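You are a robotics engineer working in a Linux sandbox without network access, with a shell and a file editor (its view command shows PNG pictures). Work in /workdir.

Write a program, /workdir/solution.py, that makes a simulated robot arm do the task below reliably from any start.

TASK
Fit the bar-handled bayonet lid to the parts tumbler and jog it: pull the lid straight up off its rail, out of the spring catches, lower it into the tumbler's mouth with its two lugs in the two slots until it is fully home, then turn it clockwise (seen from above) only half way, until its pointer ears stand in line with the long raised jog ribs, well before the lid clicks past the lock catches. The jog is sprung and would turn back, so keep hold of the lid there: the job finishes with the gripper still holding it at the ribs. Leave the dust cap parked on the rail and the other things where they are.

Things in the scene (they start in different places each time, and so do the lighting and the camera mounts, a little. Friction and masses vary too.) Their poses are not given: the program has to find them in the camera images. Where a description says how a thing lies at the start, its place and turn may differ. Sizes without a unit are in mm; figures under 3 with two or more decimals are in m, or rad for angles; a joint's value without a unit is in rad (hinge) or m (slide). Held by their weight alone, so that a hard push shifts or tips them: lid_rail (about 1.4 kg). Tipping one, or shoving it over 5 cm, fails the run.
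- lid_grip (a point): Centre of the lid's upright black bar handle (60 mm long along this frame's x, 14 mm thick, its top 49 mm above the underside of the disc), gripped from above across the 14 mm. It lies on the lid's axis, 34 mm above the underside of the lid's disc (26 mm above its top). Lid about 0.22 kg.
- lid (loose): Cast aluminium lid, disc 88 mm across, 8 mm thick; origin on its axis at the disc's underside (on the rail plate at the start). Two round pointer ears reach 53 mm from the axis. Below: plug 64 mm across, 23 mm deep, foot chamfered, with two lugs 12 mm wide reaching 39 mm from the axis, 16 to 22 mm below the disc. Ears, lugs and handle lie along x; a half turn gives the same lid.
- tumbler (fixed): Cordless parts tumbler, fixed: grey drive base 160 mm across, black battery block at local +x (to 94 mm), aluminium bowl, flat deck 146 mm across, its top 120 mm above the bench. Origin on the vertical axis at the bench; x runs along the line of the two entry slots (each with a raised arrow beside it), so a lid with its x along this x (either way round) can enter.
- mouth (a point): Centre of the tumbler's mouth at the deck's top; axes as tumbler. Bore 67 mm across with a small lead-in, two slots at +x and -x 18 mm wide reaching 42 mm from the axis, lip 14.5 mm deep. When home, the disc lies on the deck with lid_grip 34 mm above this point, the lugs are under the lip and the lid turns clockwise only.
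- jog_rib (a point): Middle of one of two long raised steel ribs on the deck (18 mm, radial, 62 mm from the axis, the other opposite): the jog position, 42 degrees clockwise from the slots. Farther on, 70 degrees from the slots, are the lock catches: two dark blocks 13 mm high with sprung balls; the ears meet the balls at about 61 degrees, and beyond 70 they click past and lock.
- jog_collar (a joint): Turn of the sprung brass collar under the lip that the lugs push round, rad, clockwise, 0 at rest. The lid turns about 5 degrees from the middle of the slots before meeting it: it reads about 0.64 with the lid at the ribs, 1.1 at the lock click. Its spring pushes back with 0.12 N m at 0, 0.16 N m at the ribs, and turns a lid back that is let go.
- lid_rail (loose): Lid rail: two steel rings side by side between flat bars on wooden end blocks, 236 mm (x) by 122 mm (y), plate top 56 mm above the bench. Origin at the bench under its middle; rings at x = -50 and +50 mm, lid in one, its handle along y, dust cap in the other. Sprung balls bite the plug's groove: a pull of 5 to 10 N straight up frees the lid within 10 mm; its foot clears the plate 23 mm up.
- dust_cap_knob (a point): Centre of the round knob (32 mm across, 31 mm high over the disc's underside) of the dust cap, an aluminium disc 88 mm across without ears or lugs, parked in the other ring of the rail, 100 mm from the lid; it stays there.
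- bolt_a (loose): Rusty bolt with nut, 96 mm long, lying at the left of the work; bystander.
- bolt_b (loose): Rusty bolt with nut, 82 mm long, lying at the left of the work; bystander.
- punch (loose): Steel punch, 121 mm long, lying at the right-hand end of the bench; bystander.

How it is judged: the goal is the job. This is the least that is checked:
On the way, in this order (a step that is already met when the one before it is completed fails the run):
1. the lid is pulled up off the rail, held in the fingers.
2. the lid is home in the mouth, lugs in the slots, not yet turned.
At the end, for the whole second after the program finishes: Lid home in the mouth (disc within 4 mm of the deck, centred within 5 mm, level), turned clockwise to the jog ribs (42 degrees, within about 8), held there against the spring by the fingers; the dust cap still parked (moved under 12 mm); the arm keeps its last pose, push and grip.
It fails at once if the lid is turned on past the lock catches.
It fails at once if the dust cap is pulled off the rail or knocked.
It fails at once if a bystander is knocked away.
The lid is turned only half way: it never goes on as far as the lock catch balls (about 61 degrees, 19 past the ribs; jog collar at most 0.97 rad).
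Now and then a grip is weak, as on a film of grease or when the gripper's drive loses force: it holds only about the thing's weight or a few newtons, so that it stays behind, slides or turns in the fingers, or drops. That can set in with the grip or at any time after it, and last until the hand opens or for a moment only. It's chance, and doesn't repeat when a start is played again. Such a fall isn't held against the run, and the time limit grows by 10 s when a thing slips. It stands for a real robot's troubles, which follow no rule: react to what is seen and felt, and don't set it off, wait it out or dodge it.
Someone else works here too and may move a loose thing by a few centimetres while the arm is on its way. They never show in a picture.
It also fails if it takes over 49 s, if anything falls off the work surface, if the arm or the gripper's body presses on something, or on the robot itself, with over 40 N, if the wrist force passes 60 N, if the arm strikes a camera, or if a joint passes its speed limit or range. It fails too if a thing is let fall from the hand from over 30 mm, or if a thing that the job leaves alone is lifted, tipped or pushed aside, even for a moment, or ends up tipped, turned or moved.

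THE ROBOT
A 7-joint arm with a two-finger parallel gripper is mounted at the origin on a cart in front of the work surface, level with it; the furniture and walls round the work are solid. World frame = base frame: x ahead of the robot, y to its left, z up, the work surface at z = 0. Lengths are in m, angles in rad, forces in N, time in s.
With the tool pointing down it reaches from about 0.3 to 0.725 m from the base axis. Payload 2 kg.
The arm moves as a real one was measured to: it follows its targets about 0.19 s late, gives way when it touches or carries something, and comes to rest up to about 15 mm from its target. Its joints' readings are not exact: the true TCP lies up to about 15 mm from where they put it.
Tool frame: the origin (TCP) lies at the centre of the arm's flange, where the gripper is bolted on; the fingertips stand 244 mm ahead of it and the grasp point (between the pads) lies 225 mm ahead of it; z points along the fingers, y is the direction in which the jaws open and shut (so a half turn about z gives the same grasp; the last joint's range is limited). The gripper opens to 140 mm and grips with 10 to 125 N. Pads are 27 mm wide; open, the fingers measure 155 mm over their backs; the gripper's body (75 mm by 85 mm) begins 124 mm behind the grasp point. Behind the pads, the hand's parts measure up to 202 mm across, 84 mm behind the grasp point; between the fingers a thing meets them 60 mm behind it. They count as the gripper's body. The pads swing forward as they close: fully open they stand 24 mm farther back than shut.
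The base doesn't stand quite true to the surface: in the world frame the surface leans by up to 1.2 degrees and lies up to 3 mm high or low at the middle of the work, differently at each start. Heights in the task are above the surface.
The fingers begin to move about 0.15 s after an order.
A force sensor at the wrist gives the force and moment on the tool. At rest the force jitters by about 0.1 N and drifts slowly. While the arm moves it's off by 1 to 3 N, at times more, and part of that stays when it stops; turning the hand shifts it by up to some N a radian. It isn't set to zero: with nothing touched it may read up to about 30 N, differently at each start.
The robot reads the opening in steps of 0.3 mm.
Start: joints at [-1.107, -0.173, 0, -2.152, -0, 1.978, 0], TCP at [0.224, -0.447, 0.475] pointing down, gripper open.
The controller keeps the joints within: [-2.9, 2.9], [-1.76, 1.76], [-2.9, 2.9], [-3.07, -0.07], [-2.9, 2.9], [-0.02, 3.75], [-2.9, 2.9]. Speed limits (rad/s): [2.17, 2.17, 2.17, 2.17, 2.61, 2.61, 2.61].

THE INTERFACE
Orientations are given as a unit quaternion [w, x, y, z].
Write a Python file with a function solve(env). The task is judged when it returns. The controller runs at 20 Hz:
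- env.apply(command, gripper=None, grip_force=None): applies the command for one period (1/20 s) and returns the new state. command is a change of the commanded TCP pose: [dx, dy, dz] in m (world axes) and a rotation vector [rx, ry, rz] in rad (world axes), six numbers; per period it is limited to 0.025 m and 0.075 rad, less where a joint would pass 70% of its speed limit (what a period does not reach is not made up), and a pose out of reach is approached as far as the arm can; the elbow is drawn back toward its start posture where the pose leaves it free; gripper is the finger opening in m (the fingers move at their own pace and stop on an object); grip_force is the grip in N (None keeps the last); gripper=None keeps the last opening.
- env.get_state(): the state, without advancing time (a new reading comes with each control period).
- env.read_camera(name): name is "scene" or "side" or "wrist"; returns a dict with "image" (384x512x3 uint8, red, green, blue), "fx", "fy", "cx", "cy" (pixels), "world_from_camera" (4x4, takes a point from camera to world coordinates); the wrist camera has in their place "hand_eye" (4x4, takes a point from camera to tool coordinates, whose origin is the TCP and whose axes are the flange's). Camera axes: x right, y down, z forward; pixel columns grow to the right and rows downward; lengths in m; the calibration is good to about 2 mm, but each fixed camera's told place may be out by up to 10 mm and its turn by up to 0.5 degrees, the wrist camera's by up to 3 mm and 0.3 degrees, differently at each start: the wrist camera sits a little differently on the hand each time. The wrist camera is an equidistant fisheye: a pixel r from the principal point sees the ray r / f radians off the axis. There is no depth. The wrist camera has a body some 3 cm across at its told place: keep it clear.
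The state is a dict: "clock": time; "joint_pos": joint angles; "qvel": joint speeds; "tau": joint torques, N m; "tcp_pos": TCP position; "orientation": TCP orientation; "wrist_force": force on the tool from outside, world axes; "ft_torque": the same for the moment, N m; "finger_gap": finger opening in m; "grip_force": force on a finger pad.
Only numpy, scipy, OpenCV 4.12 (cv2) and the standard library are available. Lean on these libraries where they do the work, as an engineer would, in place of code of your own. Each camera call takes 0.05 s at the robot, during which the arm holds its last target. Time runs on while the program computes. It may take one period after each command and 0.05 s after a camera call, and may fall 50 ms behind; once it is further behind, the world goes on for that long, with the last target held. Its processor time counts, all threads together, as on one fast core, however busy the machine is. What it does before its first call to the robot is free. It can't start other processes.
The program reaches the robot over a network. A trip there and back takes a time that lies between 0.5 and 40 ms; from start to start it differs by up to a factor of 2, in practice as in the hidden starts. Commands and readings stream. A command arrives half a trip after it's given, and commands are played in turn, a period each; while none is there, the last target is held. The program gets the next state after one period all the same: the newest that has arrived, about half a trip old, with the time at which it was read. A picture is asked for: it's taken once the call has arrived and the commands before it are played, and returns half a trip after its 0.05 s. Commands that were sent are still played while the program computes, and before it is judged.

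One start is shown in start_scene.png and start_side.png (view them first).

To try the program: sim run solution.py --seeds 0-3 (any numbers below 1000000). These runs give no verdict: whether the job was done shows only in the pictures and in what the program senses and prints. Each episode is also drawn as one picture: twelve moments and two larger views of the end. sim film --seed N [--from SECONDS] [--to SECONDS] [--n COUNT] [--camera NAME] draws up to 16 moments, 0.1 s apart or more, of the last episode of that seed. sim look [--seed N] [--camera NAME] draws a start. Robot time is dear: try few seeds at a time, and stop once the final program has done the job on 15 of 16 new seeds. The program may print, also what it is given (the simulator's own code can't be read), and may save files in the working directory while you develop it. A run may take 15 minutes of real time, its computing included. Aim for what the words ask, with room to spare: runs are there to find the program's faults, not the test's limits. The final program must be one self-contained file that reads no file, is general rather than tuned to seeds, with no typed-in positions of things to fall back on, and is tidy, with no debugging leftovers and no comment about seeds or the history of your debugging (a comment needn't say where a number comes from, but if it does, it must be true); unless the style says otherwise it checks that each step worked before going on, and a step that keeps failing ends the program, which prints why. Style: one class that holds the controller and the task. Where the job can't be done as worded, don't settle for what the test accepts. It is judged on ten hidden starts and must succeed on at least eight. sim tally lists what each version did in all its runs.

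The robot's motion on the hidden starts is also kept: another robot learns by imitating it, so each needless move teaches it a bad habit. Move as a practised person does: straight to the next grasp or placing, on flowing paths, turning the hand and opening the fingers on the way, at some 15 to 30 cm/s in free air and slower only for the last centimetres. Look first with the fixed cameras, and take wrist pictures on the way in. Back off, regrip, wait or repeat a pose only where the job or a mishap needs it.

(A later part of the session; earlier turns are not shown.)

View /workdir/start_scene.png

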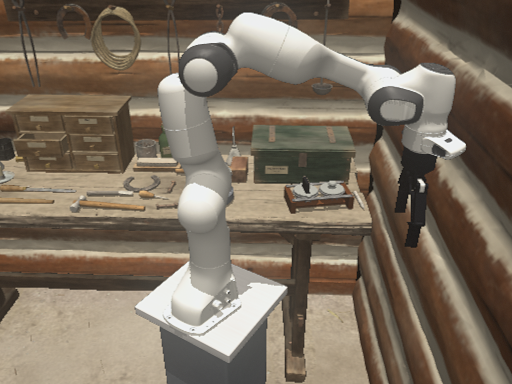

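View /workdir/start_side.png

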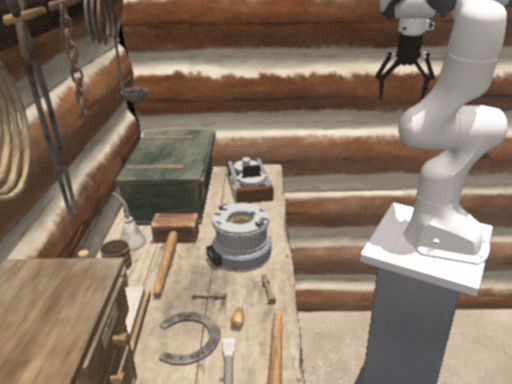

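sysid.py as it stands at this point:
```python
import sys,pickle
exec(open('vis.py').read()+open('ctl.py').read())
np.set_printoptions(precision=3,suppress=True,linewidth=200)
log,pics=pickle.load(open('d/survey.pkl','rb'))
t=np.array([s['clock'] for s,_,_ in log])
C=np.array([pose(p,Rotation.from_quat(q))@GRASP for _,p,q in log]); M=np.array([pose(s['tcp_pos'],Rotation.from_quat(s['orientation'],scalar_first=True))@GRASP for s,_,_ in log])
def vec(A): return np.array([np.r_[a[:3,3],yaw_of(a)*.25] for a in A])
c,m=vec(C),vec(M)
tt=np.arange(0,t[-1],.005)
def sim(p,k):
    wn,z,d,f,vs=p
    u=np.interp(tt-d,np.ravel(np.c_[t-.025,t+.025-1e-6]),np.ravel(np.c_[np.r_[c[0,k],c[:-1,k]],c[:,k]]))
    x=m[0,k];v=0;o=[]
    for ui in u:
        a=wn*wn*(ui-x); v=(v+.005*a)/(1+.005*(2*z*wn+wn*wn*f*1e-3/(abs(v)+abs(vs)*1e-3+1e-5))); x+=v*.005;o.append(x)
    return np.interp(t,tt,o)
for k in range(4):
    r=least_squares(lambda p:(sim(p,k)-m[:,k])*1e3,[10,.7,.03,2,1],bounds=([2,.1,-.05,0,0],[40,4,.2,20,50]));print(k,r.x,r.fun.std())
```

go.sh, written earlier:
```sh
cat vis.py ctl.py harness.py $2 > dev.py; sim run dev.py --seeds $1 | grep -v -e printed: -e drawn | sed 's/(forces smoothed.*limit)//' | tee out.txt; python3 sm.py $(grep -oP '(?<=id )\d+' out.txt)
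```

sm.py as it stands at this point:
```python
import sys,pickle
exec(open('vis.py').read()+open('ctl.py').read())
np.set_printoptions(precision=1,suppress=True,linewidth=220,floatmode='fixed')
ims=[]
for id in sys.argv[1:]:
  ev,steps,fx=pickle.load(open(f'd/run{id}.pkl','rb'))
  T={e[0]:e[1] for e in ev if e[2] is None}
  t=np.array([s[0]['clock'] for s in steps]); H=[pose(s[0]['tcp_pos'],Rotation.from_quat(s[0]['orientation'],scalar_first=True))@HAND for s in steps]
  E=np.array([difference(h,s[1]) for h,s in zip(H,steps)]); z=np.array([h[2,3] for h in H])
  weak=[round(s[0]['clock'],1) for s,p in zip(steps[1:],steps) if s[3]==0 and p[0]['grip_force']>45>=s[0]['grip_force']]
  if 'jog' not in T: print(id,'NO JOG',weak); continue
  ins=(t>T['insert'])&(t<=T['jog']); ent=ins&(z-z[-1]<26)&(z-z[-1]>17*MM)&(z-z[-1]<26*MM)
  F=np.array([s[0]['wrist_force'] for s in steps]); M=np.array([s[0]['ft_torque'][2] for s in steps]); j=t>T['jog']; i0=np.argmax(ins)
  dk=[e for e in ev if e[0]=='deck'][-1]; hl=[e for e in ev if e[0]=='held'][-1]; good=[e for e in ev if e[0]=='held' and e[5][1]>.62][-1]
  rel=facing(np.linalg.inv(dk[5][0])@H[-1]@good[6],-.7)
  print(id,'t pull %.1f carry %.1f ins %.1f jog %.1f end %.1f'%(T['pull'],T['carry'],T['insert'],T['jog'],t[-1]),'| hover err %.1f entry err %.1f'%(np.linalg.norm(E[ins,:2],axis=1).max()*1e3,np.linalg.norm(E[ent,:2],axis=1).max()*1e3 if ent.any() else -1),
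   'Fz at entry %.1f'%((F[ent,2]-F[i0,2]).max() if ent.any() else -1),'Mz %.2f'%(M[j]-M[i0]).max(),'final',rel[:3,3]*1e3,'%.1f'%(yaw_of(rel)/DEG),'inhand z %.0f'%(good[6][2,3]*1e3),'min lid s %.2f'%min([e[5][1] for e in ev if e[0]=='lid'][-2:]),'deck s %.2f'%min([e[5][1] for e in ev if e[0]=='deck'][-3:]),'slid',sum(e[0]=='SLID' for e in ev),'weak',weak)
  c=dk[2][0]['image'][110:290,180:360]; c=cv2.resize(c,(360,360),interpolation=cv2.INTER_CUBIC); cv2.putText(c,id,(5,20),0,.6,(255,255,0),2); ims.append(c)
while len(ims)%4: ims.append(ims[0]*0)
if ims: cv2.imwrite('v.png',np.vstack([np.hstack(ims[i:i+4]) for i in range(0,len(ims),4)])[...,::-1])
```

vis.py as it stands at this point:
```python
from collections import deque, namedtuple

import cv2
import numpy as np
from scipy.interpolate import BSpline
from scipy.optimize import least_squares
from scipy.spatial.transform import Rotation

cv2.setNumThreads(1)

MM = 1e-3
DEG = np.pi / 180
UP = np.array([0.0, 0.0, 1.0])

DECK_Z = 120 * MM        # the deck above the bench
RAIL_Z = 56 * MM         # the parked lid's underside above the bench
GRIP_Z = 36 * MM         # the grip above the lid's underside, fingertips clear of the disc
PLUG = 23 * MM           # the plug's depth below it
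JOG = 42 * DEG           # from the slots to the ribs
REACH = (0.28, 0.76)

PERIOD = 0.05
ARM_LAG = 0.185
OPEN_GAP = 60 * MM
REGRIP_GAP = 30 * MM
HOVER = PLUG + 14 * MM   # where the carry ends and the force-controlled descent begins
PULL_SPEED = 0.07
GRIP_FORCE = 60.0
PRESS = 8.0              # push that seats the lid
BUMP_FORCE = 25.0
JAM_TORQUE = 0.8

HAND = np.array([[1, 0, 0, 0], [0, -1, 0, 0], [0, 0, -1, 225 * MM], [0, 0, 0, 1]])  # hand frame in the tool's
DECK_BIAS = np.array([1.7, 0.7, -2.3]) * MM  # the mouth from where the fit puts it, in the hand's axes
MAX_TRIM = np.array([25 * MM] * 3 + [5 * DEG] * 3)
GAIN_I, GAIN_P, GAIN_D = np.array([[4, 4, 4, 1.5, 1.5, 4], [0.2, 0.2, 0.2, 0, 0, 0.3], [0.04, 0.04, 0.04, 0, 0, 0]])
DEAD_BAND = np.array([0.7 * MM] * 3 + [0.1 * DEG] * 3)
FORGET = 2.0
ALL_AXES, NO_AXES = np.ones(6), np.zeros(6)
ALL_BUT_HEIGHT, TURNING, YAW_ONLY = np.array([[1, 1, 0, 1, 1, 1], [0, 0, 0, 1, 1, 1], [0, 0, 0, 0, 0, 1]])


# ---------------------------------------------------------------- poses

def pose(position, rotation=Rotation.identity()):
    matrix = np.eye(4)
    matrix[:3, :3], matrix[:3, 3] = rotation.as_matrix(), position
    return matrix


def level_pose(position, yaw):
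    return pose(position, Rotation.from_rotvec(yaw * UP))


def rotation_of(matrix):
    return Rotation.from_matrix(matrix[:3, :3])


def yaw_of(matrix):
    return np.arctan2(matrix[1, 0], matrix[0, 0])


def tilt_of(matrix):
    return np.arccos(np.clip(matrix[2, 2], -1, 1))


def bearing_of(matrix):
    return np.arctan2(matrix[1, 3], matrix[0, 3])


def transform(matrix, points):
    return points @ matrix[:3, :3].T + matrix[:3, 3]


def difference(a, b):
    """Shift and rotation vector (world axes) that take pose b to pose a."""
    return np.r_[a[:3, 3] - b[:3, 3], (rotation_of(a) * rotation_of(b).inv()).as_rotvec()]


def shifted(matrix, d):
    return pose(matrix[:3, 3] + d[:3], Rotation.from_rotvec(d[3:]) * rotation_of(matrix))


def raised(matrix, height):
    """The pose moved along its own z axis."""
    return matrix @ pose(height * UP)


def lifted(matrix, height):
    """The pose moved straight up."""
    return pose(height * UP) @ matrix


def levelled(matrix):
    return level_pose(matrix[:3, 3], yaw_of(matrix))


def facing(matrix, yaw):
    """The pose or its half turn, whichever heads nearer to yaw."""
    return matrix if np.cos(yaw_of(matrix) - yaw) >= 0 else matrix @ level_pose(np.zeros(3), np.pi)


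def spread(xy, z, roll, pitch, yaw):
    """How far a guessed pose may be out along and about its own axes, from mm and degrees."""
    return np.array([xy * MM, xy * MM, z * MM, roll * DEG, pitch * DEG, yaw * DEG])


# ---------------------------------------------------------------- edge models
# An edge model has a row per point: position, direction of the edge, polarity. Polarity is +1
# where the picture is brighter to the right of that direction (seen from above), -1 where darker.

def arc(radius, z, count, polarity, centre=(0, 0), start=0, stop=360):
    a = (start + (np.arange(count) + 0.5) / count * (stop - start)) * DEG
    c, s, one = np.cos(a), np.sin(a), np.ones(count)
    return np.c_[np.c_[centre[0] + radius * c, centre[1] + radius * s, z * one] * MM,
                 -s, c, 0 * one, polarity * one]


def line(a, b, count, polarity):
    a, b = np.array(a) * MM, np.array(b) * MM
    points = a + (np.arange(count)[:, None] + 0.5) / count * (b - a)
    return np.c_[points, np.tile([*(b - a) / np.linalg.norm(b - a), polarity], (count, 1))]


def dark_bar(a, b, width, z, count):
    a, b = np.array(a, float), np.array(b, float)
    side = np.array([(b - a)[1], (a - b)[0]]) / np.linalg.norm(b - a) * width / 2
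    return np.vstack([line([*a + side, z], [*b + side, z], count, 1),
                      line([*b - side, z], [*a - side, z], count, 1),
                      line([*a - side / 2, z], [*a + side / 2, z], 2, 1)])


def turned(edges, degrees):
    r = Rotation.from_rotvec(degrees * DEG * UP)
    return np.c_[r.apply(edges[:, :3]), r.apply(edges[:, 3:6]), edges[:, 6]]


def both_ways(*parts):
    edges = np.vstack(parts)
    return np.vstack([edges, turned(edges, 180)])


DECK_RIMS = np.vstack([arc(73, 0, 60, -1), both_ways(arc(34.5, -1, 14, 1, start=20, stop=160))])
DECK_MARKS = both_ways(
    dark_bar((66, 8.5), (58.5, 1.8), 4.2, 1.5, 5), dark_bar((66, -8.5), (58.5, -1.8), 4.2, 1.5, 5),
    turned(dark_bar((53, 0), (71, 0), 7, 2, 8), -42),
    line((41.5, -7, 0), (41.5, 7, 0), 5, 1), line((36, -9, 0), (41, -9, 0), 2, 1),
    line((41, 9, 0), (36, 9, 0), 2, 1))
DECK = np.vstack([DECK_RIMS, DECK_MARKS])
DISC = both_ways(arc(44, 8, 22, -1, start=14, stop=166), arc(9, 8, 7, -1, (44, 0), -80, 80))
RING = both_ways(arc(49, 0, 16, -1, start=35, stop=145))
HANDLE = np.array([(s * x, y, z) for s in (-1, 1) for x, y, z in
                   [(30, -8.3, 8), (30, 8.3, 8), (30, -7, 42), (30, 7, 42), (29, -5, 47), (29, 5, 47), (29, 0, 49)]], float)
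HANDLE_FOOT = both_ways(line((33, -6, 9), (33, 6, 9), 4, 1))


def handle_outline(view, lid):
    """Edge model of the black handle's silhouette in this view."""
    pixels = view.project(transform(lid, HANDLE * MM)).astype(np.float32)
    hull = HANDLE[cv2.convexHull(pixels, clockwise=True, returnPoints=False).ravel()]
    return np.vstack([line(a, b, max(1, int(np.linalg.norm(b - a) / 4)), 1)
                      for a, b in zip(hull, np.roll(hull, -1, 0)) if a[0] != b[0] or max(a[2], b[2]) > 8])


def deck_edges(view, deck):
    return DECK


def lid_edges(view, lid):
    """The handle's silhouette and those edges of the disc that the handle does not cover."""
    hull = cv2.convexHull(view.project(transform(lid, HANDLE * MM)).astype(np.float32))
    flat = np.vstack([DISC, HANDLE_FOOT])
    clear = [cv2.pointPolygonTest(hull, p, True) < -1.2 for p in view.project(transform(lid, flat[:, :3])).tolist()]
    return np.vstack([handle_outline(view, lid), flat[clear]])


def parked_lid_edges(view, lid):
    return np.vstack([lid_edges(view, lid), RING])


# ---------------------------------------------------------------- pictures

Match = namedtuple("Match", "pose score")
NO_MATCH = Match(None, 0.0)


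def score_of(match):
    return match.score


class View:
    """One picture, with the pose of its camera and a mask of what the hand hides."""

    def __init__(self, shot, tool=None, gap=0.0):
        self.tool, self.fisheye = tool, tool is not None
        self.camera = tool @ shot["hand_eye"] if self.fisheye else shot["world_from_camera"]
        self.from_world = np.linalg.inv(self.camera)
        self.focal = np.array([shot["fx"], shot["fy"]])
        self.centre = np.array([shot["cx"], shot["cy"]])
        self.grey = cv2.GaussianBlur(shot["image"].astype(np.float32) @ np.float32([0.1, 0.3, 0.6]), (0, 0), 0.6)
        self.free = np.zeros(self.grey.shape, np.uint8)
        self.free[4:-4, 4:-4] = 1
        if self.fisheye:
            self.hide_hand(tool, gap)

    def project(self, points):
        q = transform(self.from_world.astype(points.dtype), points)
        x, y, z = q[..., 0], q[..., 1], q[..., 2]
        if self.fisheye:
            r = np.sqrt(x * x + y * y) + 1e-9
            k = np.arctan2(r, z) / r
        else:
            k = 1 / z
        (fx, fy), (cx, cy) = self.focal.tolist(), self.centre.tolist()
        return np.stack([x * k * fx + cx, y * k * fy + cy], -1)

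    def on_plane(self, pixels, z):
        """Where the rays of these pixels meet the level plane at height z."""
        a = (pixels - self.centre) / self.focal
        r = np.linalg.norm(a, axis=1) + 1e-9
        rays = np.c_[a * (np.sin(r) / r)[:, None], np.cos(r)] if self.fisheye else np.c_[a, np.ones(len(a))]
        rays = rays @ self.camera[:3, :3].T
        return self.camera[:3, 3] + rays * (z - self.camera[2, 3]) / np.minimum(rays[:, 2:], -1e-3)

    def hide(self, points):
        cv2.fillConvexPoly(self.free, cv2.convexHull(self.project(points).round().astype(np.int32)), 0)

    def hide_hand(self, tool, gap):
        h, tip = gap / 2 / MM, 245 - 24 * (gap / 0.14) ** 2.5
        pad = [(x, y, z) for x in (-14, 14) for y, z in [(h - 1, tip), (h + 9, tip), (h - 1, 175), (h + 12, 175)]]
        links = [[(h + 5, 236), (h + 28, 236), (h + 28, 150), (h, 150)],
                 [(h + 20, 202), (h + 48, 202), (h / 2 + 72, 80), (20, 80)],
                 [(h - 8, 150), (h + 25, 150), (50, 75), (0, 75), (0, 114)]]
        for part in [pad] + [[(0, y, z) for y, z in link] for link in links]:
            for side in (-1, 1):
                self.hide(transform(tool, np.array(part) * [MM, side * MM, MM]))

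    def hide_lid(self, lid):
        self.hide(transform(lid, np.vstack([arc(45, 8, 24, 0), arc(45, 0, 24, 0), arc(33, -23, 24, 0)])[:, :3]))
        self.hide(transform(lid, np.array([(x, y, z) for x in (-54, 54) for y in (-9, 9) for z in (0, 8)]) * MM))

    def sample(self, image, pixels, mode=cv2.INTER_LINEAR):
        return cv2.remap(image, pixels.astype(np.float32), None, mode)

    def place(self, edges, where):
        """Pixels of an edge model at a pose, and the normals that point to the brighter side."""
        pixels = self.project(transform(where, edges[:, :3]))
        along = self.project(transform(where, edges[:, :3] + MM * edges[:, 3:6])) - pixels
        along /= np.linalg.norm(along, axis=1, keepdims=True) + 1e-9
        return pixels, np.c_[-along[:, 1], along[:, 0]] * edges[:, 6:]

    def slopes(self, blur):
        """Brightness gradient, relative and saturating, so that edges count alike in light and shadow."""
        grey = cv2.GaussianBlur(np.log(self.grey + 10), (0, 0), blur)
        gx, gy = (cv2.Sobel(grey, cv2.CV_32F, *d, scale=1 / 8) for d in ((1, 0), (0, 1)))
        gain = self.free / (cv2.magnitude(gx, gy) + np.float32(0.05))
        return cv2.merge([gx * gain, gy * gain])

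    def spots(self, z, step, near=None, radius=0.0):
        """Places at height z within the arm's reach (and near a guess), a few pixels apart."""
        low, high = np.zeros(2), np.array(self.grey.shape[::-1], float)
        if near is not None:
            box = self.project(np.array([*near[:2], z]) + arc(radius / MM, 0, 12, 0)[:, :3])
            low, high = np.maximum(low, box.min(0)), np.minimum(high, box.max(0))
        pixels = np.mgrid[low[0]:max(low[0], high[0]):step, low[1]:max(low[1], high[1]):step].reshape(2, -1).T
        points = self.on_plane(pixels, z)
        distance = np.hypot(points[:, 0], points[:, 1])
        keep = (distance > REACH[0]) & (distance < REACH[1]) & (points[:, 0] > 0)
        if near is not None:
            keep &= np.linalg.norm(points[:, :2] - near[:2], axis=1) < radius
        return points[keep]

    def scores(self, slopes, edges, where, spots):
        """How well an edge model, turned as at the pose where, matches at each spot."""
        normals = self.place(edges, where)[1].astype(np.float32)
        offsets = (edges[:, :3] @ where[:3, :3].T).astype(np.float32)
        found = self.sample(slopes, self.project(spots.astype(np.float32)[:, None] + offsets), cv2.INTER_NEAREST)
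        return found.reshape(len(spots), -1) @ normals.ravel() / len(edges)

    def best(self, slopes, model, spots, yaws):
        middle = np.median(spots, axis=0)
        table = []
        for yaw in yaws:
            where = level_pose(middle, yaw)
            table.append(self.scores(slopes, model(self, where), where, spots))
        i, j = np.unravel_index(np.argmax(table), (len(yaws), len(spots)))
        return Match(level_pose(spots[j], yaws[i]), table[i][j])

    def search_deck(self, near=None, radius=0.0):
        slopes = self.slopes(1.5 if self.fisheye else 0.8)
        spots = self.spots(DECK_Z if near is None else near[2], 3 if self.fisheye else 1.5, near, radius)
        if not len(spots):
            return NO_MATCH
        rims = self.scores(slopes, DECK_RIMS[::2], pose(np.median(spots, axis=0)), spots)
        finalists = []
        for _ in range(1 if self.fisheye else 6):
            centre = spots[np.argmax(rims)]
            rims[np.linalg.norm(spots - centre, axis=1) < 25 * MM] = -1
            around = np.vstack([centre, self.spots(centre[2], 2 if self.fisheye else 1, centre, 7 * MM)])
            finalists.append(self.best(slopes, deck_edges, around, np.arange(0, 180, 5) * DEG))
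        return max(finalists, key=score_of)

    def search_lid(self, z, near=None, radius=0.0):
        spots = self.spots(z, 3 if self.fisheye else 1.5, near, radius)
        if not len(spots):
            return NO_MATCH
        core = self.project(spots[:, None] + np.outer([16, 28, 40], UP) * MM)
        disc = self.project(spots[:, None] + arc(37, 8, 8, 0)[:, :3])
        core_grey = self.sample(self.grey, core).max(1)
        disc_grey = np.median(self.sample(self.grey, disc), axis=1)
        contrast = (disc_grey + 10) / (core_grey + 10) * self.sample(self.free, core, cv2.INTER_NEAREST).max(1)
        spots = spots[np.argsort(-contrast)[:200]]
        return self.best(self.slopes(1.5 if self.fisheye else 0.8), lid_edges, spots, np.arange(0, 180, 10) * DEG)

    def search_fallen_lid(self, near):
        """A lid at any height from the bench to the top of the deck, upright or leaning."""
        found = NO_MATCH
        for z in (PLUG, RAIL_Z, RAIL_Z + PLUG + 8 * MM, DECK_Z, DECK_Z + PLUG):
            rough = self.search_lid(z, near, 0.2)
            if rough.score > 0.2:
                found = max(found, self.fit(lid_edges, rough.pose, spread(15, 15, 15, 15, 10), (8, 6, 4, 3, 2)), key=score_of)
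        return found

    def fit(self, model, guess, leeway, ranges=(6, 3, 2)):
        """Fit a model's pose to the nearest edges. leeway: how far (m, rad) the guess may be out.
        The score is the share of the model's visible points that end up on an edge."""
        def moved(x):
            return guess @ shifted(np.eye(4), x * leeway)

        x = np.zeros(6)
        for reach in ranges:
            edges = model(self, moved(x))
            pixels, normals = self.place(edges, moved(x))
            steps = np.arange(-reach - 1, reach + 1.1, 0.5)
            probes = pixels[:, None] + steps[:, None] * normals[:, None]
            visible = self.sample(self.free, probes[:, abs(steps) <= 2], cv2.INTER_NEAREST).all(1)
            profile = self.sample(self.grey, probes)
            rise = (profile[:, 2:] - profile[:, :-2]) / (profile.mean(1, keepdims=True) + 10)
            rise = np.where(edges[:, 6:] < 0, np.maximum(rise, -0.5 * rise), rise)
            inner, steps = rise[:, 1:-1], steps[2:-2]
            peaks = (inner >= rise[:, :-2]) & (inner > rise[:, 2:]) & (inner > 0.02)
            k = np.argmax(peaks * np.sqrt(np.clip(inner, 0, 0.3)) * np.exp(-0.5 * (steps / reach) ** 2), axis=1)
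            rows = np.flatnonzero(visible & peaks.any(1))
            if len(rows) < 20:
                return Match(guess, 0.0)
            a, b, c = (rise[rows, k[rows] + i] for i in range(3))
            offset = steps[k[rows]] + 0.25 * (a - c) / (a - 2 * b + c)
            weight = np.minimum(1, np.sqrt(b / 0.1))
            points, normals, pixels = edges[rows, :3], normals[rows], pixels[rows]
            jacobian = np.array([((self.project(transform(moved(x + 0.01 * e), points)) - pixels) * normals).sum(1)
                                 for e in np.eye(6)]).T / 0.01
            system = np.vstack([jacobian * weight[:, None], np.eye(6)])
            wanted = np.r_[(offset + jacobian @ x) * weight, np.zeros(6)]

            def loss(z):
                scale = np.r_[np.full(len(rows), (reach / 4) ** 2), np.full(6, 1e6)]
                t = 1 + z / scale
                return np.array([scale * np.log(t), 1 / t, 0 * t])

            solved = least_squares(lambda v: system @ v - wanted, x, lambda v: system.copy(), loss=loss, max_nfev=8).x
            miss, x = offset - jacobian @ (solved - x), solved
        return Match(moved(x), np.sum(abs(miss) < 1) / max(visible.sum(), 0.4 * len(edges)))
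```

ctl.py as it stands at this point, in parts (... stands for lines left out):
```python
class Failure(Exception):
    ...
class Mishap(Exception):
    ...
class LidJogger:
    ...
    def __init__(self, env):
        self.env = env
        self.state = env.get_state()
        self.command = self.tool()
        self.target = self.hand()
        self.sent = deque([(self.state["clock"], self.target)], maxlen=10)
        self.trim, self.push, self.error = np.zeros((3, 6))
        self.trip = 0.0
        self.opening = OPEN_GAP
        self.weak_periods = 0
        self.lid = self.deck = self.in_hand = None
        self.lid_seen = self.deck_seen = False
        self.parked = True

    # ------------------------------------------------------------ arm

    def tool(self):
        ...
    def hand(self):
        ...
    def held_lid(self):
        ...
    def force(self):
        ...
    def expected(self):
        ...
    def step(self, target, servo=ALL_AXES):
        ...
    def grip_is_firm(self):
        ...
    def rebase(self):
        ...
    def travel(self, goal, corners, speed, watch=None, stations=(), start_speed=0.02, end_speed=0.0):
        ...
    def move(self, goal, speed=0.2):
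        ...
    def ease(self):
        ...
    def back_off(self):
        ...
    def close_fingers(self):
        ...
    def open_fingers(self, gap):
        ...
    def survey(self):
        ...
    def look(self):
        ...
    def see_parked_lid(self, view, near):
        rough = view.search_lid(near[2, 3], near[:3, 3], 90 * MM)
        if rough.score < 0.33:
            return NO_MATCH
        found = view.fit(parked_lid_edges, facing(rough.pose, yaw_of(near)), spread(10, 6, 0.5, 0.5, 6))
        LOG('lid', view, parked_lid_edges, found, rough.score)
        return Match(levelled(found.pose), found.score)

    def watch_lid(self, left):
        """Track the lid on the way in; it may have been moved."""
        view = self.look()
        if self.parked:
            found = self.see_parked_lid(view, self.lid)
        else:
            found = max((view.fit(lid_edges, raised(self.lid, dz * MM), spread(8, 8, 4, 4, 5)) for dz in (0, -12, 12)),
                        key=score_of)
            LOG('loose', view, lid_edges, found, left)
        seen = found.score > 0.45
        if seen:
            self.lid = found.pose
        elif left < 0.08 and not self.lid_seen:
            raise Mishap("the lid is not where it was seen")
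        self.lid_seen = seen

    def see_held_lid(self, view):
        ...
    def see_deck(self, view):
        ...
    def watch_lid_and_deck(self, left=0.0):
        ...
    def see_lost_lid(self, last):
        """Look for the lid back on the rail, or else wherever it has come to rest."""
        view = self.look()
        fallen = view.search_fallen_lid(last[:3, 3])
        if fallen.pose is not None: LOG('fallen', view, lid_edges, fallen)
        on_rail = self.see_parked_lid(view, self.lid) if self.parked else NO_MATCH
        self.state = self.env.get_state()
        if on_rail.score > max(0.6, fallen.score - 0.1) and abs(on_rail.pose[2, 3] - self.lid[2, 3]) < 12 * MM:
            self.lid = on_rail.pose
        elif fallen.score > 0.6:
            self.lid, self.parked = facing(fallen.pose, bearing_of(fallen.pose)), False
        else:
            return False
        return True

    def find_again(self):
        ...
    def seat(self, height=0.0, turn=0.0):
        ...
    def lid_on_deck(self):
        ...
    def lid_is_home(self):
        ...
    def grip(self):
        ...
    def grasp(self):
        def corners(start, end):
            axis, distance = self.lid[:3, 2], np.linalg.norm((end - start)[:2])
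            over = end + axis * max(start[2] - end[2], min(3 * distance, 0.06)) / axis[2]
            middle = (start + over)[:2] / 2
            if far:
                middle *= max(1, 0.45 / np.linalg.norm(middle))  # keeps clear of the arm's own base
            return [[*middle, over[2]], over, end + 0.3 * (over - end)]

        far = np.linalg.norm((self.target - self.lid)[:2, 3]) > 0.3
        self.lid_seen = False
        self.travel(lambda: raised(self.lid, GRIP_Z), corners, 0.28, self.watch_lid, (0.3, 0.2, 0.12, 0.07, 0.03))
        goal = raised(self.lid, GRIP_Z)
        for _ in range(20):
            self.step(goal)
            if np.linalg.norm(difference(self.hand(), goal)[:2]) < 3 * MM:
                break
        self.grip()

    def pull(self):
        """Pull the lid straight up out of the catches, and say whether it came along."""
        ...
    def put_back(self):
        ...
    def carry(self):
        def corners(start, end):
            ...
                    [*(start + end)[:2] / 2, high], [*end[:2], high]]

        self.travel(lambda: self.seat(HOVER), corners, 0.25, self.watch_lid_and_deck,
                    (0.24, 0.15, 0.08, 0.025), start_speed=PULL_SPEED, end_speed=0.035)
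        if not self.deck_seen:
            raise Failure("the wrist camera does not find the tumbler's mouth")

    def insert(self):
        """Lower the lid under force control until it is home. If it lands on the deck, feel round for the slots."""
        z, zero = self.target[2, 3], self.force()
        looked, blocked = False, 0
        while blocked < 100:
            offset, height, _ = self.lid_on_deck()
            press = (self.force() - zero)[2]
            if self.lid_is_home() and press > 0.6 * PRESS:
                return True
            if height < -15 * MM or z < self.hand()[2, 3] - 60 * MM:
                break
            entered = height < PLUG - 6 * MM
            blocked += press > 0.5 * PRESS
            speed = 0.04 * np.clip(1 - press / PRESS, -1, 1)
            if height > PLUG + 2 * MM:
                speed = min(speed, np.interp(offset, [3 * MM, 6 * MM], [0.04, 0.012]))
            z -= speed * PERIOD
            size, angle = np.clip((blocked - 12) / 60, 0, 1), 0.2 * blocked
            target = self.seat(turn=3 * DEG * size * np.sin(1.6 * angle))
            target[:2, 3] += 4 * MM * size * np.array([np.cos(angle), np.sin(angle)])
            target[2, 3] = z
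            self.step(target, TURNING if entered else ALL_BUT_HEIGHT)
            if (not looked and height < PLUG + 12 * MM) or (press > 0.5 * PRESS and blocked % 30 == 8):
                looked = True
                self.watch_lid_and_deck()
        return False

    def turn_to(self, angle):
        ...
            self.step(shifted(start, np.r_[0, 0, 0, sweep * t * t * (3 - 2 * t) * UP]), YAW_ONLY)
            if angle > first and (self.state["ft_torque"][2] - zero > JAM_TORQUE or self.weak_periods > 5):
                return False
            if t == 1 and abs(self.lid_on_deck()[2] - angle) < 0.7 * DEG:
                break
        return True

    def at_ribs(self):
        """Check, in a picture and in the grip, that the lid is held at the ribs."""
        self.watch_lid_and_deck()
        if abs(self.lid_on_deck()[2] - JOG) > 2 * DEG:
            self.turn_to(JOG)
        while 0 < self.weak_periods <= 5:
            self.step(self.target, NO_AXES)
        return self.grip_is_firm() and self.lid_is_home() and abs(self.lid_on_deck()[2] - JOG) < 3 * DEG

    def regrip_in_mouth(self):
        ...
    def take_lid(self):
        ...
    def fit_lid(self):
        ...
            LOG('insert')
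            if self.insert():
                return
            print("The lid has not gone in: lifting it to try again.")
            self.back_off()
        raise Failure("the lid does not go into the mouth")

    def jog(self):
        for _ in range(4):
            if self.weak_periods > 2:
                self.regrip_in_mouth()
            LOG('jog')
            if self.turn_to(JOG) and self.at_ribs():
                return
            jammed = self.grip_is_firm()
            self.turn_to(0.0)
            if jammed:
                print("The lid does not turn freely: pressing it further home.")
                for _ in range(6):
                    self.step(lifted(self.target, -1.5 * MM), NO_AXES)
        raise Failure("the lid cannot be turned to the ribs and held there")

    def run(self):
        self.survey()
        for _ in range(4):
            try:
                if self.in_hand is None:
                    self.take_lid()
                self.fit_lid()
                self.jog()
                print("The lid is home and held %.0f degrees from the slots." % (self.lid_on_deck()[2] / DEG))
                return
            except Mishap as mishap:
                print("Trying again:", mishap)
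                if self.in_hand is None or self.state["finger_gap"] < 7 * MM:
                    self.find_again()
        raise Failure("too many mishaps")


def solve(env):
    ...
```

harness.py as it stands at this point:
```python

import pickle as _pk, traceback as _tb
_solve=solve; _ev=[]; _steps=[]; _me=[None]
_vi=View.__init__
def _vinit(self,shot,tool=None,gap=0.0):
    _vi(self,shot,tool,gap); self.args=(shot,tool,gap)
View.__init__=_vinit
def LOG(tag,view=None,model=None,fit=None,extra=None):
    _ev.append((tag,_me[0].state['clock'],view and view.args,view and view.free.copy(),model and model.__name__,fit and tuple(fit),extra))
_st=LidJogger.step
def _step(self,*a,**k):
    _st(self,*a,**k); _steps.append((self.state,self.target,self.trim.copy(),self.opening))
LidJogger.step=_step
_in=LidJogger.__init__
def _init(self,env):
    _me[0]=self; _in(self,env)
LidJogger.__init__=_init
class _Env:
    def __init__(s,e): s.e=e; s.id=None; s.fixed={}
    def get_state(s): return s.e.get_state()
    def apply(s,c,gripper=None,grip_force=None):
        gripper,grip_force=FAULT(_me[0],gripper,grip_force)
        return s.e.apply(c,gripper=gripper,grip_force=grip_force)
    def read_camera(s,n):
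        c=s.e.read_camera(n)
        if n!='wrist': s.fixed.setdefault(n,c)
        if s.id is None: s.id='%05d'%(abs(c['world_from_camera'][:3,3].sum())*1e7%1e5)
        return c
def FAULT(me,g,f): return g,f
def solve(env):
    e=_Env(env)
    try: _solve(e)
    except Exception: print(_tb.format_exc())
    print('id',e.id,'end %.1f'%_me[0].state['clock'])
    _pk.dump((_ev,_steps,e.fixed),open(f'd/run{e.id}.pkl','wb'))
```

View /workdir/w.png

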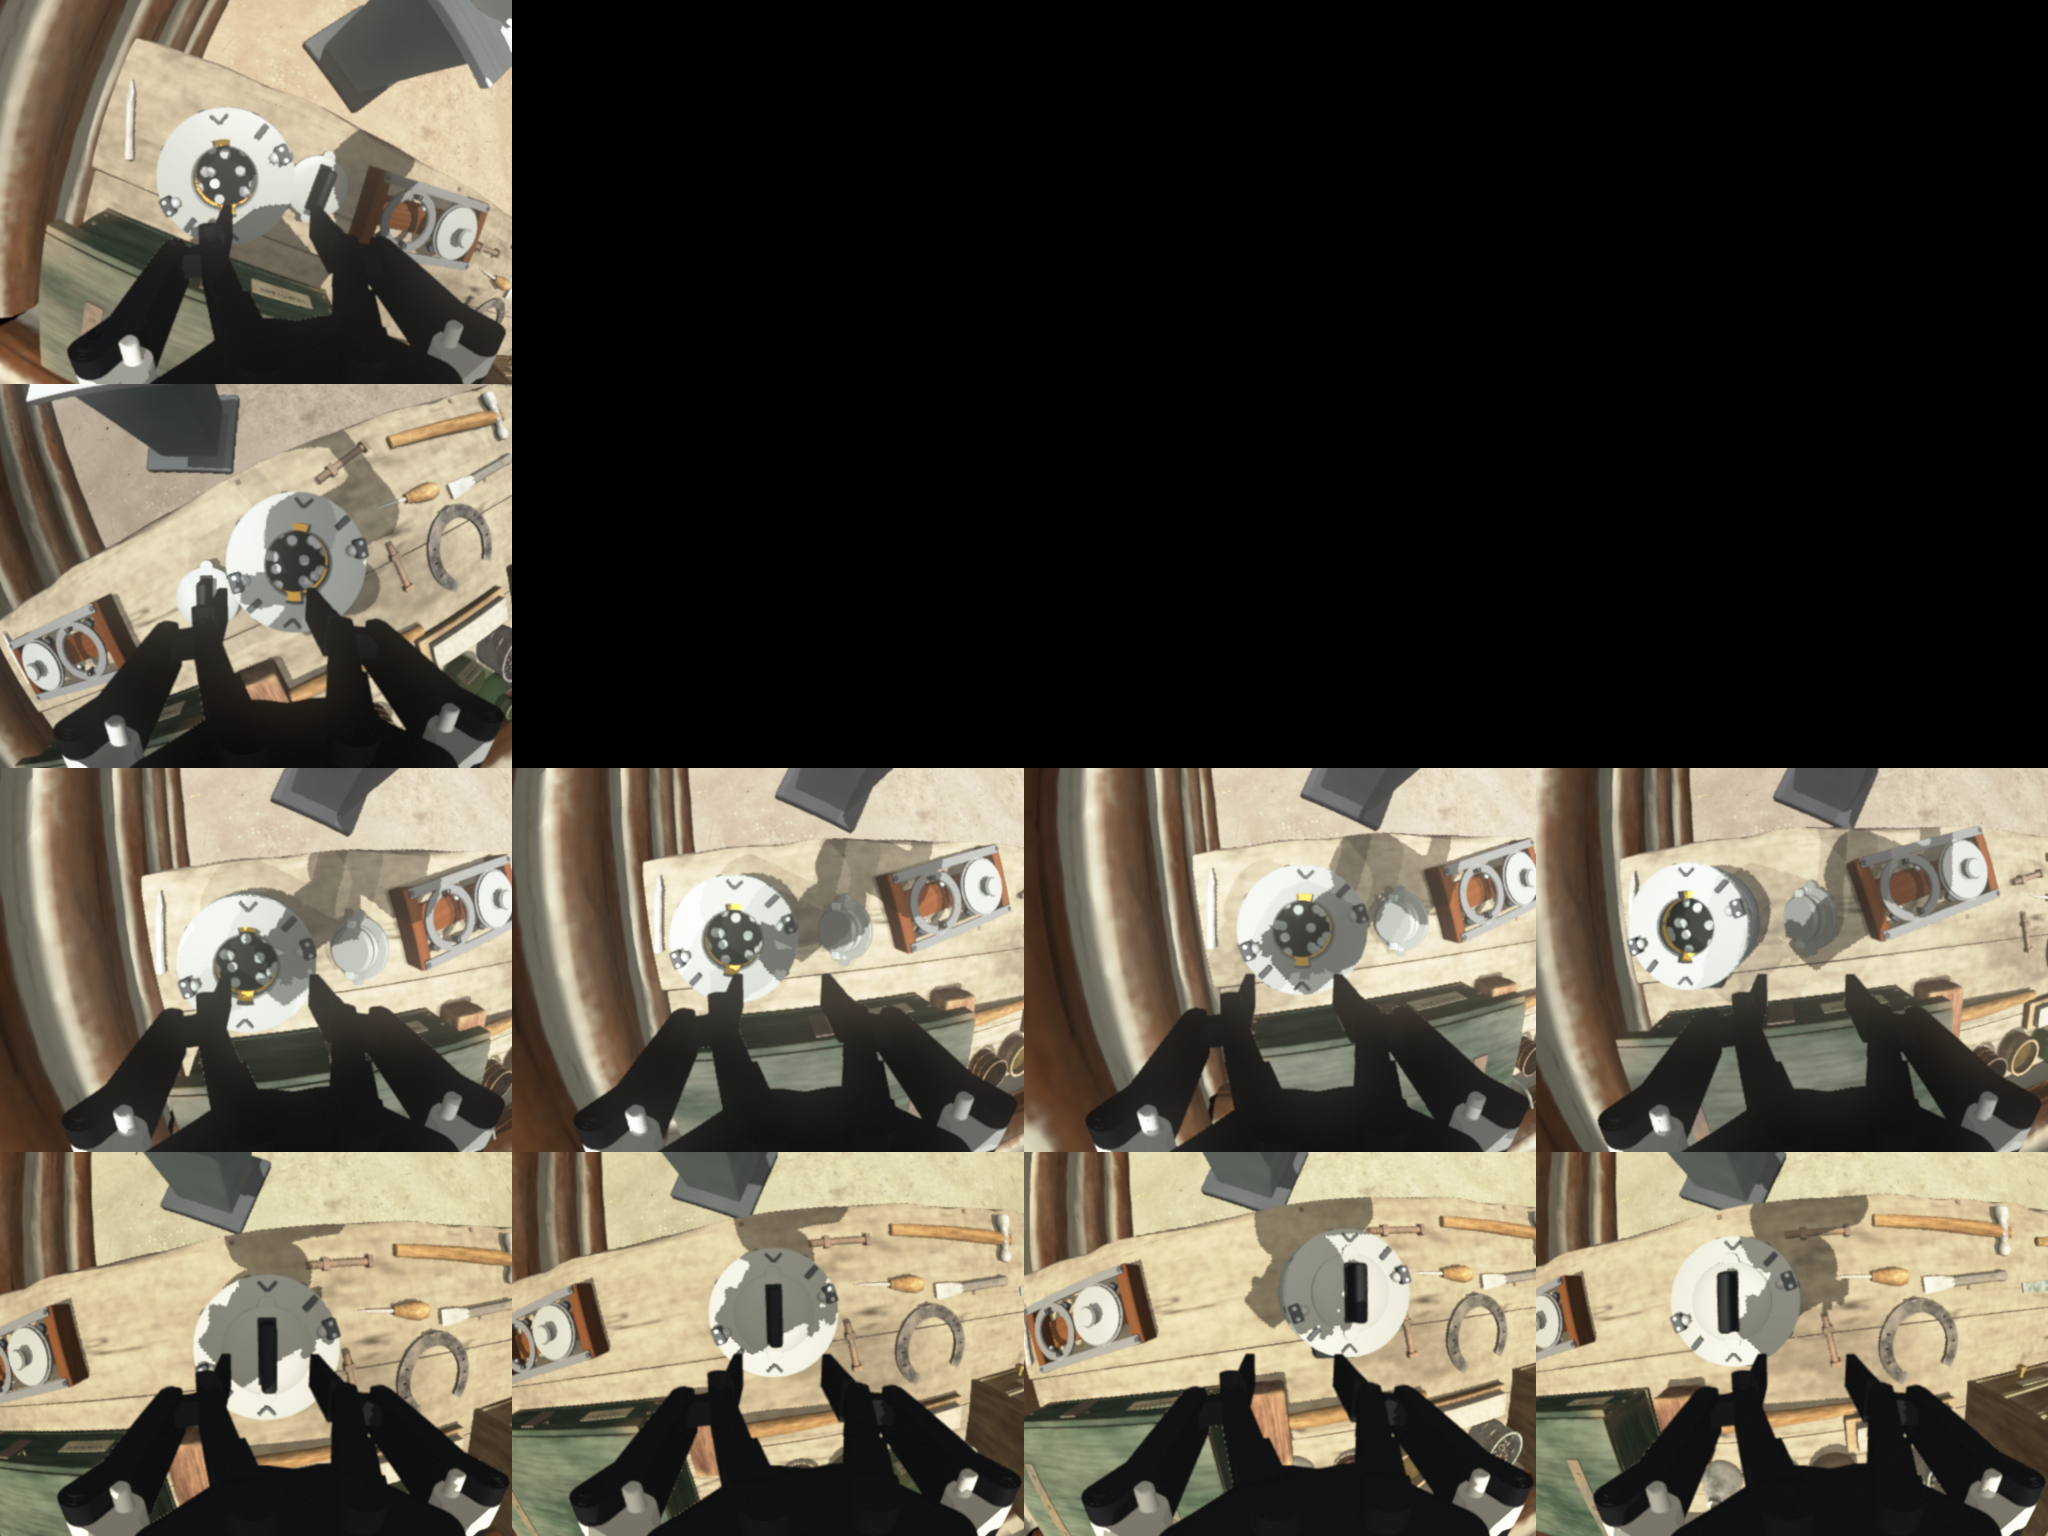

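```bash
cd /workdir; cat > sysid.py <<'E'
import sys,pickle,glob
exec(open('vis.py').read()+open('ctl.py').read())
np.set_printoptions(precision=3,suppress=True,linewidth=200)
DH=[(0,.333,0),(0,0,-90),(0,.316,90),(.0825,0,90),(-.0825,.384,-90),(0,0,90),(.088,0,90)]
def fk(q):
    T=np.eye(4);fr=[]
    for (a,d,al),t in zip(DH,q):
        T=T@pose([a,0,0],Rotation.from_rotvec([al*DEG,0,0]))@level_pose([0,0,d],t);fr.append(T)
    E=raised(T,.107); return E,np.array([np.r_[np.cross(f[:3,2],E[:3,3]-f[:3,3]),f[:3,2]] for f in fr]).T
data=[]
for id in '81902 98088 84117 05032 63094 19098 83406 14945 45033'.split():
    ev,steps,_=pickle.load(open(f'd/run{id}.pkl','rb')); T={e[0]:e[1] for e in ev if e[2] is None}
    t=[];Q=[];D=[];ok=[];TAU=[]
    for s,tg,trim,op in steps:
        q=s['joint_pos'];E,J=fk(q); tool=pose(s['tcp_pos'],Rotation.from_quat(s['orientation'],scalar_first=True))
        if not t and id=='81902': print(difference(tool,E))
        cmd=shifted(tg,trim)@np.linalg.inv(HAND); qq=q.copy()
        for _ in range(3):
            E,J=fk(qq); qq=qq+np.linalg.pinv(J)@difference(cmd,E)
        t.append(s['clock']);Q.append(q);D.append(qq);ok.append(t[-1]>1 and not T['pull']-.1<t[-1]<T['carry']+.3 and t[-1]<T['jog']-.9)
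    data.append([np.array(x) for x in (t,Q,D,ok)])
pickle.dump(data,open('d/sys.pkl','wb'))
for j in range(7):
  for grp in [data]+[[d] for d in data[:4]]:
    best=None
    for w in (.0005,.002,.005,.01):
        A=[];b=[]
        for t,Q,D,ok in grp:
            q=Q[:,j];v=np.gradient(q,t);a=np.gradient(v,t);z=0;Z=[]
            for dq in np.r_[0,np.diff(q)]: z=np.sign(dq)+(z-np.sign(dq))*np.exp(-abs(dq)/w);Z.append(z)
            dv=np.gradient(D[:,j],t)
            A.append(np.c_[v,a,Z,dv,np.ones(len(t))][ok]);b.append((D[:,j]-q)[ok])
        A=np.vstack(A);b=np.concatenate(b);x=np.linalg.lstsq(A,b,rcond=None)[0];r=(A@x-b).std()
        if best is None or r<best[0]:best=(r,w,x)
    r,w,x=best;print('j%d'%(j+1),'all' if len(grp)>1 else '   ','rms %.1f mrad w %.4f lag %.3f acc %.4f fric %.1f mrad off %.1f'%(r*1e3,w,x[0]+x[3],x[1],x[2]*1e3,x[4]*1e3))
print(data[0][1][-30],data[2][1][-30])
E
python3 sysid.py
```

```text
[-0.  0.  0.  0. -0.  0.]
j1 all rms 6.2 mrad w 0.0100 lag 0.196 acc 0.0103 fric -5.5 mrad off -8.8
j1     rms 4.7 mrad w 0.0100 lag 0.187 acc 0.0078 fric -72985.2 mrad off 72972.0
j1     rms 4.2 mrad w 0.0100 lag 0.192 acc 0.0057 fric -21286.7 mrad off 21275.0
j1     rms 6.1 mrad w 0.0100 lag 0.210 acc 0.0154 fric -11.2 mrad off -10.9
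j1     rms 5.2 mrad w 0.0100 lag 0.207 acc 0.0082 fric -57778.3 mrad off 57762.5
j2 all rms 9.6 mrad w 0.0005 lag 0.273 acc 0.0135 fric 11.6 mrad off -12.1
j2     rms 9.4 mrad w 0.0005 lag 0.279 acc 0.0184 fric 8.3 mrad off -11.9
j2     rms 11.1 mrad w 0.0005 lag 0.282 acc 0.0163 fric 11.6 mrad off -11.8
j2     rms 7.9 mrad w 0.0005 lag 0.271 acc 0.0154 fric 12.7 mrad off -11.3
j2     rms 9.1 mrad w 0.0005 lag 0.274 acc 0.0148 fric 10.9 mrad off -14.6
j3 all rms 9.6 mrad w 0.0005 lag 0.169 acc -0.0031 fric 2.3 mrad off 14.5
j3     rms 7.3 mrad w 0.0005 lag 0.142 acc 0.0059 fric 3.6 mrad off 17.3
j3     rms 6.5 mrad w 0.0005 lag 0.150 acc 0.0059 fric 4.2 mrad off 15.4
j3     rms 13.6 mrad w 0.0100 lag 0.177 acc -0.0093 fric 4.3 mrad off 10.0
j3     rms 6.2 mrad w 0.0005 lag 0.143 acc 0.0021 fric 2.5 mrad off 17.5
j4 all rms 11.4 mrad w 0.0005 lag 0.293 acc 0.0073 fric 9.2 mrad off -0.7
j4     rms 8.6 mrad w 0.0005 lag 0.312 acc 0.0074 fric 3.1 mrad off -6.8
j4     rms 10.3 mrad w 0.0005 lag 0.325 acc 0.0105 fric 5.4 mrad off -7.4
j4     rms 11.0 mrad w 0.0005 lag 0.281 acc 0.0059 fric 12.4 mrad off 2.6
j4     rms 8.5 mrad w 0.0005 lag 0.297 acc 0.0115 fric 5.4 mrad off -4.6
j5 all rms 7.0 mrad w 0.0005 lag 0.222 acc -0.0064 fric 20.3 mrad off -2.5
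j5     rms 5.3 mrad w 0.0005 lag 0.203 acc -0.0040 fric 21.9 mrad off -4.3
j5     rms 4.3 mrad w 0.0005 lag 0.191 acc -0.0092 fric 22.2 mrad off -3.9
j5     rms 5.7 mrad w 0.0005 lag 0.228 acc -0.0069 fric 20.4 mrad off 0.6
j5     rms 5.8 mrad w 0.0005 lag 0.237 acc -0.0076 fric 17.3 mrad off -0.9
j6 all rms 11.8 mrad w 0.0005 lag 0.223 acc 0.0082 fric 15.5 mrad off -2.6
j6     rms 9.5 mrad w 0.0005 lag 0.222 acc 0.0094 fric 10.2 mrad off 3.0
j6     rms 14.5 mrad w 0.0005 lag 0.234 acc 0.0158 fric 12.1 mrad off 2.6
j6     rms 11.8 mrad w 0.0100 lag 0.220 acc 0.0044 fric 19.5 mrad off -5.0
j6     rms 9.5 mrad w 0.0005 lag 0.239 acc 0.0091 fric 10.2 mrad off 1.4
j7 all rms 13.9 mrad w 0.0005 lag 0.213 acc 0.0061 fric 17.3 mrad off -0.7
j7     rms 13.8 mrad w 0.0005 lag 0.188 acc 0.0046 fric 19.7 mrad off -0.6
j7     rms 8.7 mrad w 0.0020 lag 0.349 acc 0.0004 fric -2.8 mrad off 1.2
j7     rms 10.4 mrad w 0.0005 lag 0.203 acc 0.0072 fric 26.2 mrad off 4.5
j7     rms 14.4 mrad w 0.0005 lag 0.230 acc 0.0078 fric 12.6 mrad off -2.6
[ 0.467  0.049  0.177 -2.129 -0.01   2.178  0.262] [ 0.023  0.334 -0.06  -1.753  0.028  2.078 -0.906]
```

```bash
cd /workdir; python3 - <<'E'
s=open('vis.py').read()
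def rep(a,b):
    global s
    assert a in s,a
    s=s.replace(a,b)
rep("PRESS = 8.0              # push that seats the lid","TOUCH = 4.0              # push while feeling for the slots\nPRESS = 12.0             # push that keeps the lid flat on the deck, its lugs under the lip")
rep("REGRIP_GAP = 30 * MM","NARROW_GAP = 38 * MM")
rep('''    def fit(self, model, guess, leeway,''','''    def search_lid_on_deck(self, deck):
        """A lid in or on the mouth. Its disc does not show against the deck, so the handle has to do."""
        found = NO_MATCH
        for z in (0, PLUG):
            rough = self.search_lid(deck[2, 3] + z, deck[:3, 3], 45 * MM)
            if rough.score > 0.2:
                fitted = self.fit(lid_edges, rough.pose, spread(8, 4, 5, 5, 8))
                found = max(found, self.fit(handle_edges, fitted.pose, spread(2, 3, 2, 2, 2), (3, 2)), key=score_of)
        return found

    def fit(self, model, guess, leeway,''')
rep('''def lid_edges(view, lid):
    """The handle's silhouette and those edges of the disc that the handle does not cover."""
''','''def lid_edges(view, lid, flat=np.vstack([DISC, HANDLE_FOOT])):
    """The handle's silhouette and those of the flat edges that the handle does not cover."""
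''')
rep("    flat = np.vstack([DISC, HANDLE_FOOT])\n","")
rep('''def parked_lid_edges''','''def handle_edges(view, lid):
    return lid_edges(view, lid, HANDLE_FOOT)


def parked_lid_edges''')
open('vis.py','w').write(s)
s=open('ctl.py').read().replace("REGRIP_GAP","NARROW_GAP")
rep('''        self.parked = True

''','''        self.parked = True
        self.unloaded = self.force()

''')
rep('''        else:
            found = max((view.fit(lid_edges, raised(self.lid, dz * MM), spread(8, 8, 4, 4, 5)) for dz in (0, -12, 12)),
                        key=score_of)
''','''        elif self.lies_on_deck():
            found = view.fit(handle_edges, self.lid, spread(5, 2, 2, 2, 4))
            LOG('loose', view, handle_edges, found, left)
        else:
            found = max((view.fit(lid_edges, raised(self.lid, dz * MM), spread(8, 8, 4, 4, 5)) for dz in (0, -12, 12)),
                        key=score_of)
''')
rep('''            self.lid = found.pose
        elif left''','''            self.lid = settled(found.pose)
        elif left''')
rep('''    def watch_lid(self, left):''','''    def lies_on_deck(self):
        x, y, z = (self.lid - self.deck)[:3, 3]
        return np.hypot(x, y) < 50 * MM and z > -15 * MM

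    def watch_lid(self, left):''')
rep('''        fallen = view.search_fallen_lid(last[:3, 3])
''','''        fallen = view.search_fallen_lid(last[:3, 3])
        if fallen.score < 0.7:
            fallen = max(fallen, view.search_lid_on_deck(self.deck), key=score_of)
''')
rep('''            self.lid, self.parked = facing(fallen.pose, bearing_of(fallen.pose)), False
''','''            self.lid, self.parked = facing(settled(fallen.pose), bearing_of(fallen.pose)), False
            self.opening = NARROW_GAP
''')
rep('''        goal = raised(self.lid, GRIP_Z)
        for _ in range(20):
            self.step(goal)
            if np.linalg.norm(difference(self.hand(), goal)[:2]) < 3 * MM:
                break
''','''        goal = raised(self.lid, GRIP_Z)
        for _ in range(20):
            self.step(goal)
            if np.linalg.norm(difference(self.hand(), goal)[:2]) < 3 * MM:
                break
            if self.force()[2] - zero[2] > 2 * TOUCH:
                self.ease()
                break
''')
rep('''        self.lid_seen = False
        self.travel(''','''        self.lid_seen, zero = False, self.force()
        self.travel(''')
a=s.index("    def insert(self");b=s.index("    def at_ribs")
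s=s[:a]+'''    def pressing(self):
        return (self.force() - self.unloaded)[2]

    def insert(self):
        """Lower the lid under force control until it is home. If it lands on the deck, feel round for the slots."""
        z, looked, blocked = self.target[2, 3], False, 0
        self.unloaded = self.force()
        while blocked < 120:
            offset, height, _ = self.lid_on_deck()
            if height > PLUG + 6 * MM and abs(self.pressing()) < TOUCH / 2:
                self.unloaded += 0.3 * (self.force() - self.unloaded)
            if self.lid_is_home() and self.pressing() > PRESS / 2:
                return True
            if height < -15 * MM or z < self.hand()[2, 3] - 60 * MM:
                break
            entered = height < PLUG - 7 * MM
            touching = self.pressing() > 0.7 * TOUCH
            blocked += touching
            speed = 0.04 * np.clip(((PRESS if entered else TOUCH) - self.pressing()) / 2.5, -1, 1)
            if height > PLUG + 2 * MM:
                speed = min(speed, np.interp(offset, [3 * MM, 6 * MM], [0.04, 0.012]))
            z -= speed * PERIOD
            size, angle = np.clip((blocked - 15) / 60, 0, 1), 0.15 * blocked
            target = self.seat(turn=3 * DEG * size * np.sin(1.6 * angle))
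            target[:2, 3] += 4 * MM * size * np.array([np.cos(angle), np.sin(angle)])
            target[2, 3] = z
            self.step(target, TURNING if entered and blocked < 20 else ALL_BUT_HEIGHT)
            if (not looked and height < PLUG + 12 * MM) or (touching and blocked % 30 == 10):
                looked = True
                self.watch_lid_and_deck()
        return False

    def turn_to(self, angle, press):
        """Turn the seated lid, keeping it pressed down. Stops early if the lid jams or the grip fails."""
        start, first = self.target, self.lid_on_deck()[2]
        zero, count = self.state["ft_torque"][2], int(8 + abs(angle - first) / (2.5 * DEG))
        sweep, sink = difference(self.seat(turn=angle), start)[5], 0.0
        for i in range(1, count + 20):
            t = min(1, i / count)
            sink = min(sink + 0.04 * PERIOD * np.clip((press - self.pressing()) / 5, -1, 1), 25 * MM)
            self.step(shifted(start, np.r_[-sink * UP, sweep * t * t * (3 - 2 * t) * UP]), YAW_ONLY)
            if angle > first and (self.state["ft_torque"][2] - zero > JAM_TORQUE or self.weak_periods > 5):
                self.target = shifted(self.target, np.r_[0, 0, 0, difference(self.hand(), self.target)[5] * UP])
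                return False
            if t == 1 and abs(self.lid_on_deck()[2] - angle) < 0.7 * DEG:
                break
        return True

'''+s[b:]
rep("def at_ribs(self):","def at_ribs(self, press):");rep("            self.turn_to(JOG)\n","            self.turn_to(JOG, press)\n")
a=s.index("    def jog(self");b=s.index("    def run(self")
s=s[:a]+'''    def jog(self):
        press = PRESS
        for _ in range(4):
            if self.weak_periods > 2:
                self.regrip_in_mouth()
            LOG('jog')
            if self.turn_to(JOG, press) and self.at_ribs(press):
                return
            if self.grip_is_firm():
                print("The lid does not turn freely: pressing it further home.")
                press = 2 * PRESS
            self.turn_to(0.0, press)
        raise Failure("the lid cannot be turned to the ribs and held there")

'''+s[b:]
open('ctl.py','w').write(s)
s=open('vis.py').read()
rep('''def facing(''','''def settled(matrix):
    """A lid that seems to lean only a little is in fact lying flat."""
    return levelled(matrix) if tilt_of(matrix) < 7 * DEG else matrix


def facing(''')
open('vis.py','w').write(s)
s=open('harness.py').read()
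rep("self.trim.copy(),self.opening))","self.trim.copy(),self.opening)); _cmd.append(self.command)")
rep("_ev=[];","_ev=[]; _cmd=[];"); rep("_pk.dump((_ev,_steps,e.fixed)","e.fixed['cmd']=_cmd; _pk.dump((_ev,_steps,e.fixed)")
open('harness.py','w').write(s)
E
bash go.sh 18 fault2.py; sed -i 's/frac=.*/frac=0.93/' fault.py; bash go.sh 17 fault.py; bash go.sh 19-22
```

```text
seed 18: ran (17.24 s, 0.17 s of it while the program computed)
  peaks : {'wrist_N': 16.59, 'joint_speed': 0.36}
    The grip is weak: taking a fresh one.
    The lid is home and held 43 degrees from the slots.
    id 78660 end 15.9
1 run
78660 t pull 5.1 carry 5.8 ins 14.3 jog 14.5 end 15.9 | hover err 1.3 entry err -1.0 Fz at entry -1.0 Mz 0.22 final [ 3.8 -1.2 -8.8] -41.9 inhand z -35 min lid s 0.77 deck s 0.92 slid 0 weak [12.0]
seed 17: ran (19.94 s, 0.23 s of it while the program computed)
  peaks : {'wrist_N': 11.85, 'joint_speed': 0.35}
    DROP at 7.25
    The lid has not gone in: lifting it to try again.
    The lid is home and held 42 degrees from the slots.
    id 74158 end 18.6
1 run
74158 t pull 4.1 carry 14.9 ins 15.4 jog 17.1 end 18.5 | hover err 3.6 entry err 3.6 Fz at entry 5.3 Mz 0.30 final [ 2.8 -0.4 21.2] -41.7 inhand z -38 min lid s 0.85 deck s 0.96 slid 1 weak [5.9, 7.5]
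seed 19: ran (12.67 s, 0.19 s of it while the program computed)
  peaks : {'wrist_N': 11.9, 'joint_speed': 0.56}
    The lid is home and held 42 degrees from the slots.
    id 53948 end 11.4
seed 20: ran (12.58 s, 0.25 s of it while the program computed)
  peaks : {'wrist_N': 12.28, 'joint_speed': 0.36}
    The lid is home and held 43 degrees from the slots.
    id 81957 end 11.2
seed 21: ran (12.68 s, 0.19 s of it while the program computed)
  peaks : {'wrist_N': 12.37, 'joint_speed': 0.35}
    The lid is home and held 42 degrees from the slots.
    id 87620 end 11.4
seed 22: ran (12.06 s, 0.18 s of it while the program computed)
  peaks : {'wrist_N': 11.36, 'joint_speed': 0.35}
    The lid is home and held 42 degrees from the slots.
    id 45396 end 10.8
4 run
53948 t pull 5.0 carry 5.7 ins 8.2 jog 9.9 end 11.3 | hover err 4.2 entry err 2.4 Fz at entry 3.8 Mz 0.32 final [ 2.1 -1.5 -1.9] -42.0 inhand z -33 min lid s 0.80 deck s 0.66 slid 0 weak []
81957 t pull 4.5 carry 5.2 ins 7.2 jog 9.8 end 11.2 | hover err 5.4 entry err 5.4 Fz at entry 6.8 Mz 0.31 final [ 2.5 -1.6 -0.1] -42.0 inhand z -33 min lid s 0.68 deck s 0.84 slid 0 weak []
87620 t pull 4.2 carry 4.9 ins 7.3 jog 9.9 end 11.3 | hover err 6.6 entry err 6.6 Fz at entry 9.1 Mz 0.61 final [ 3.0 -1.9 -2.2] -41.9 inhand z -33 min lid s 0.81 deck s 0.93 slid 0 weak []
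45396 t pull 4.9 carry 5.5 ins 7.9 jog 9.3 end 10.7 | hover err 3.3 entry err 2.5 Fz at entry 0.8 Mz 0.20 final [ 3.5 -1.9 -4.8] -41.8 inhand z -36 min lid s 0.78 deck s 0.94 slid 0 weak []
```

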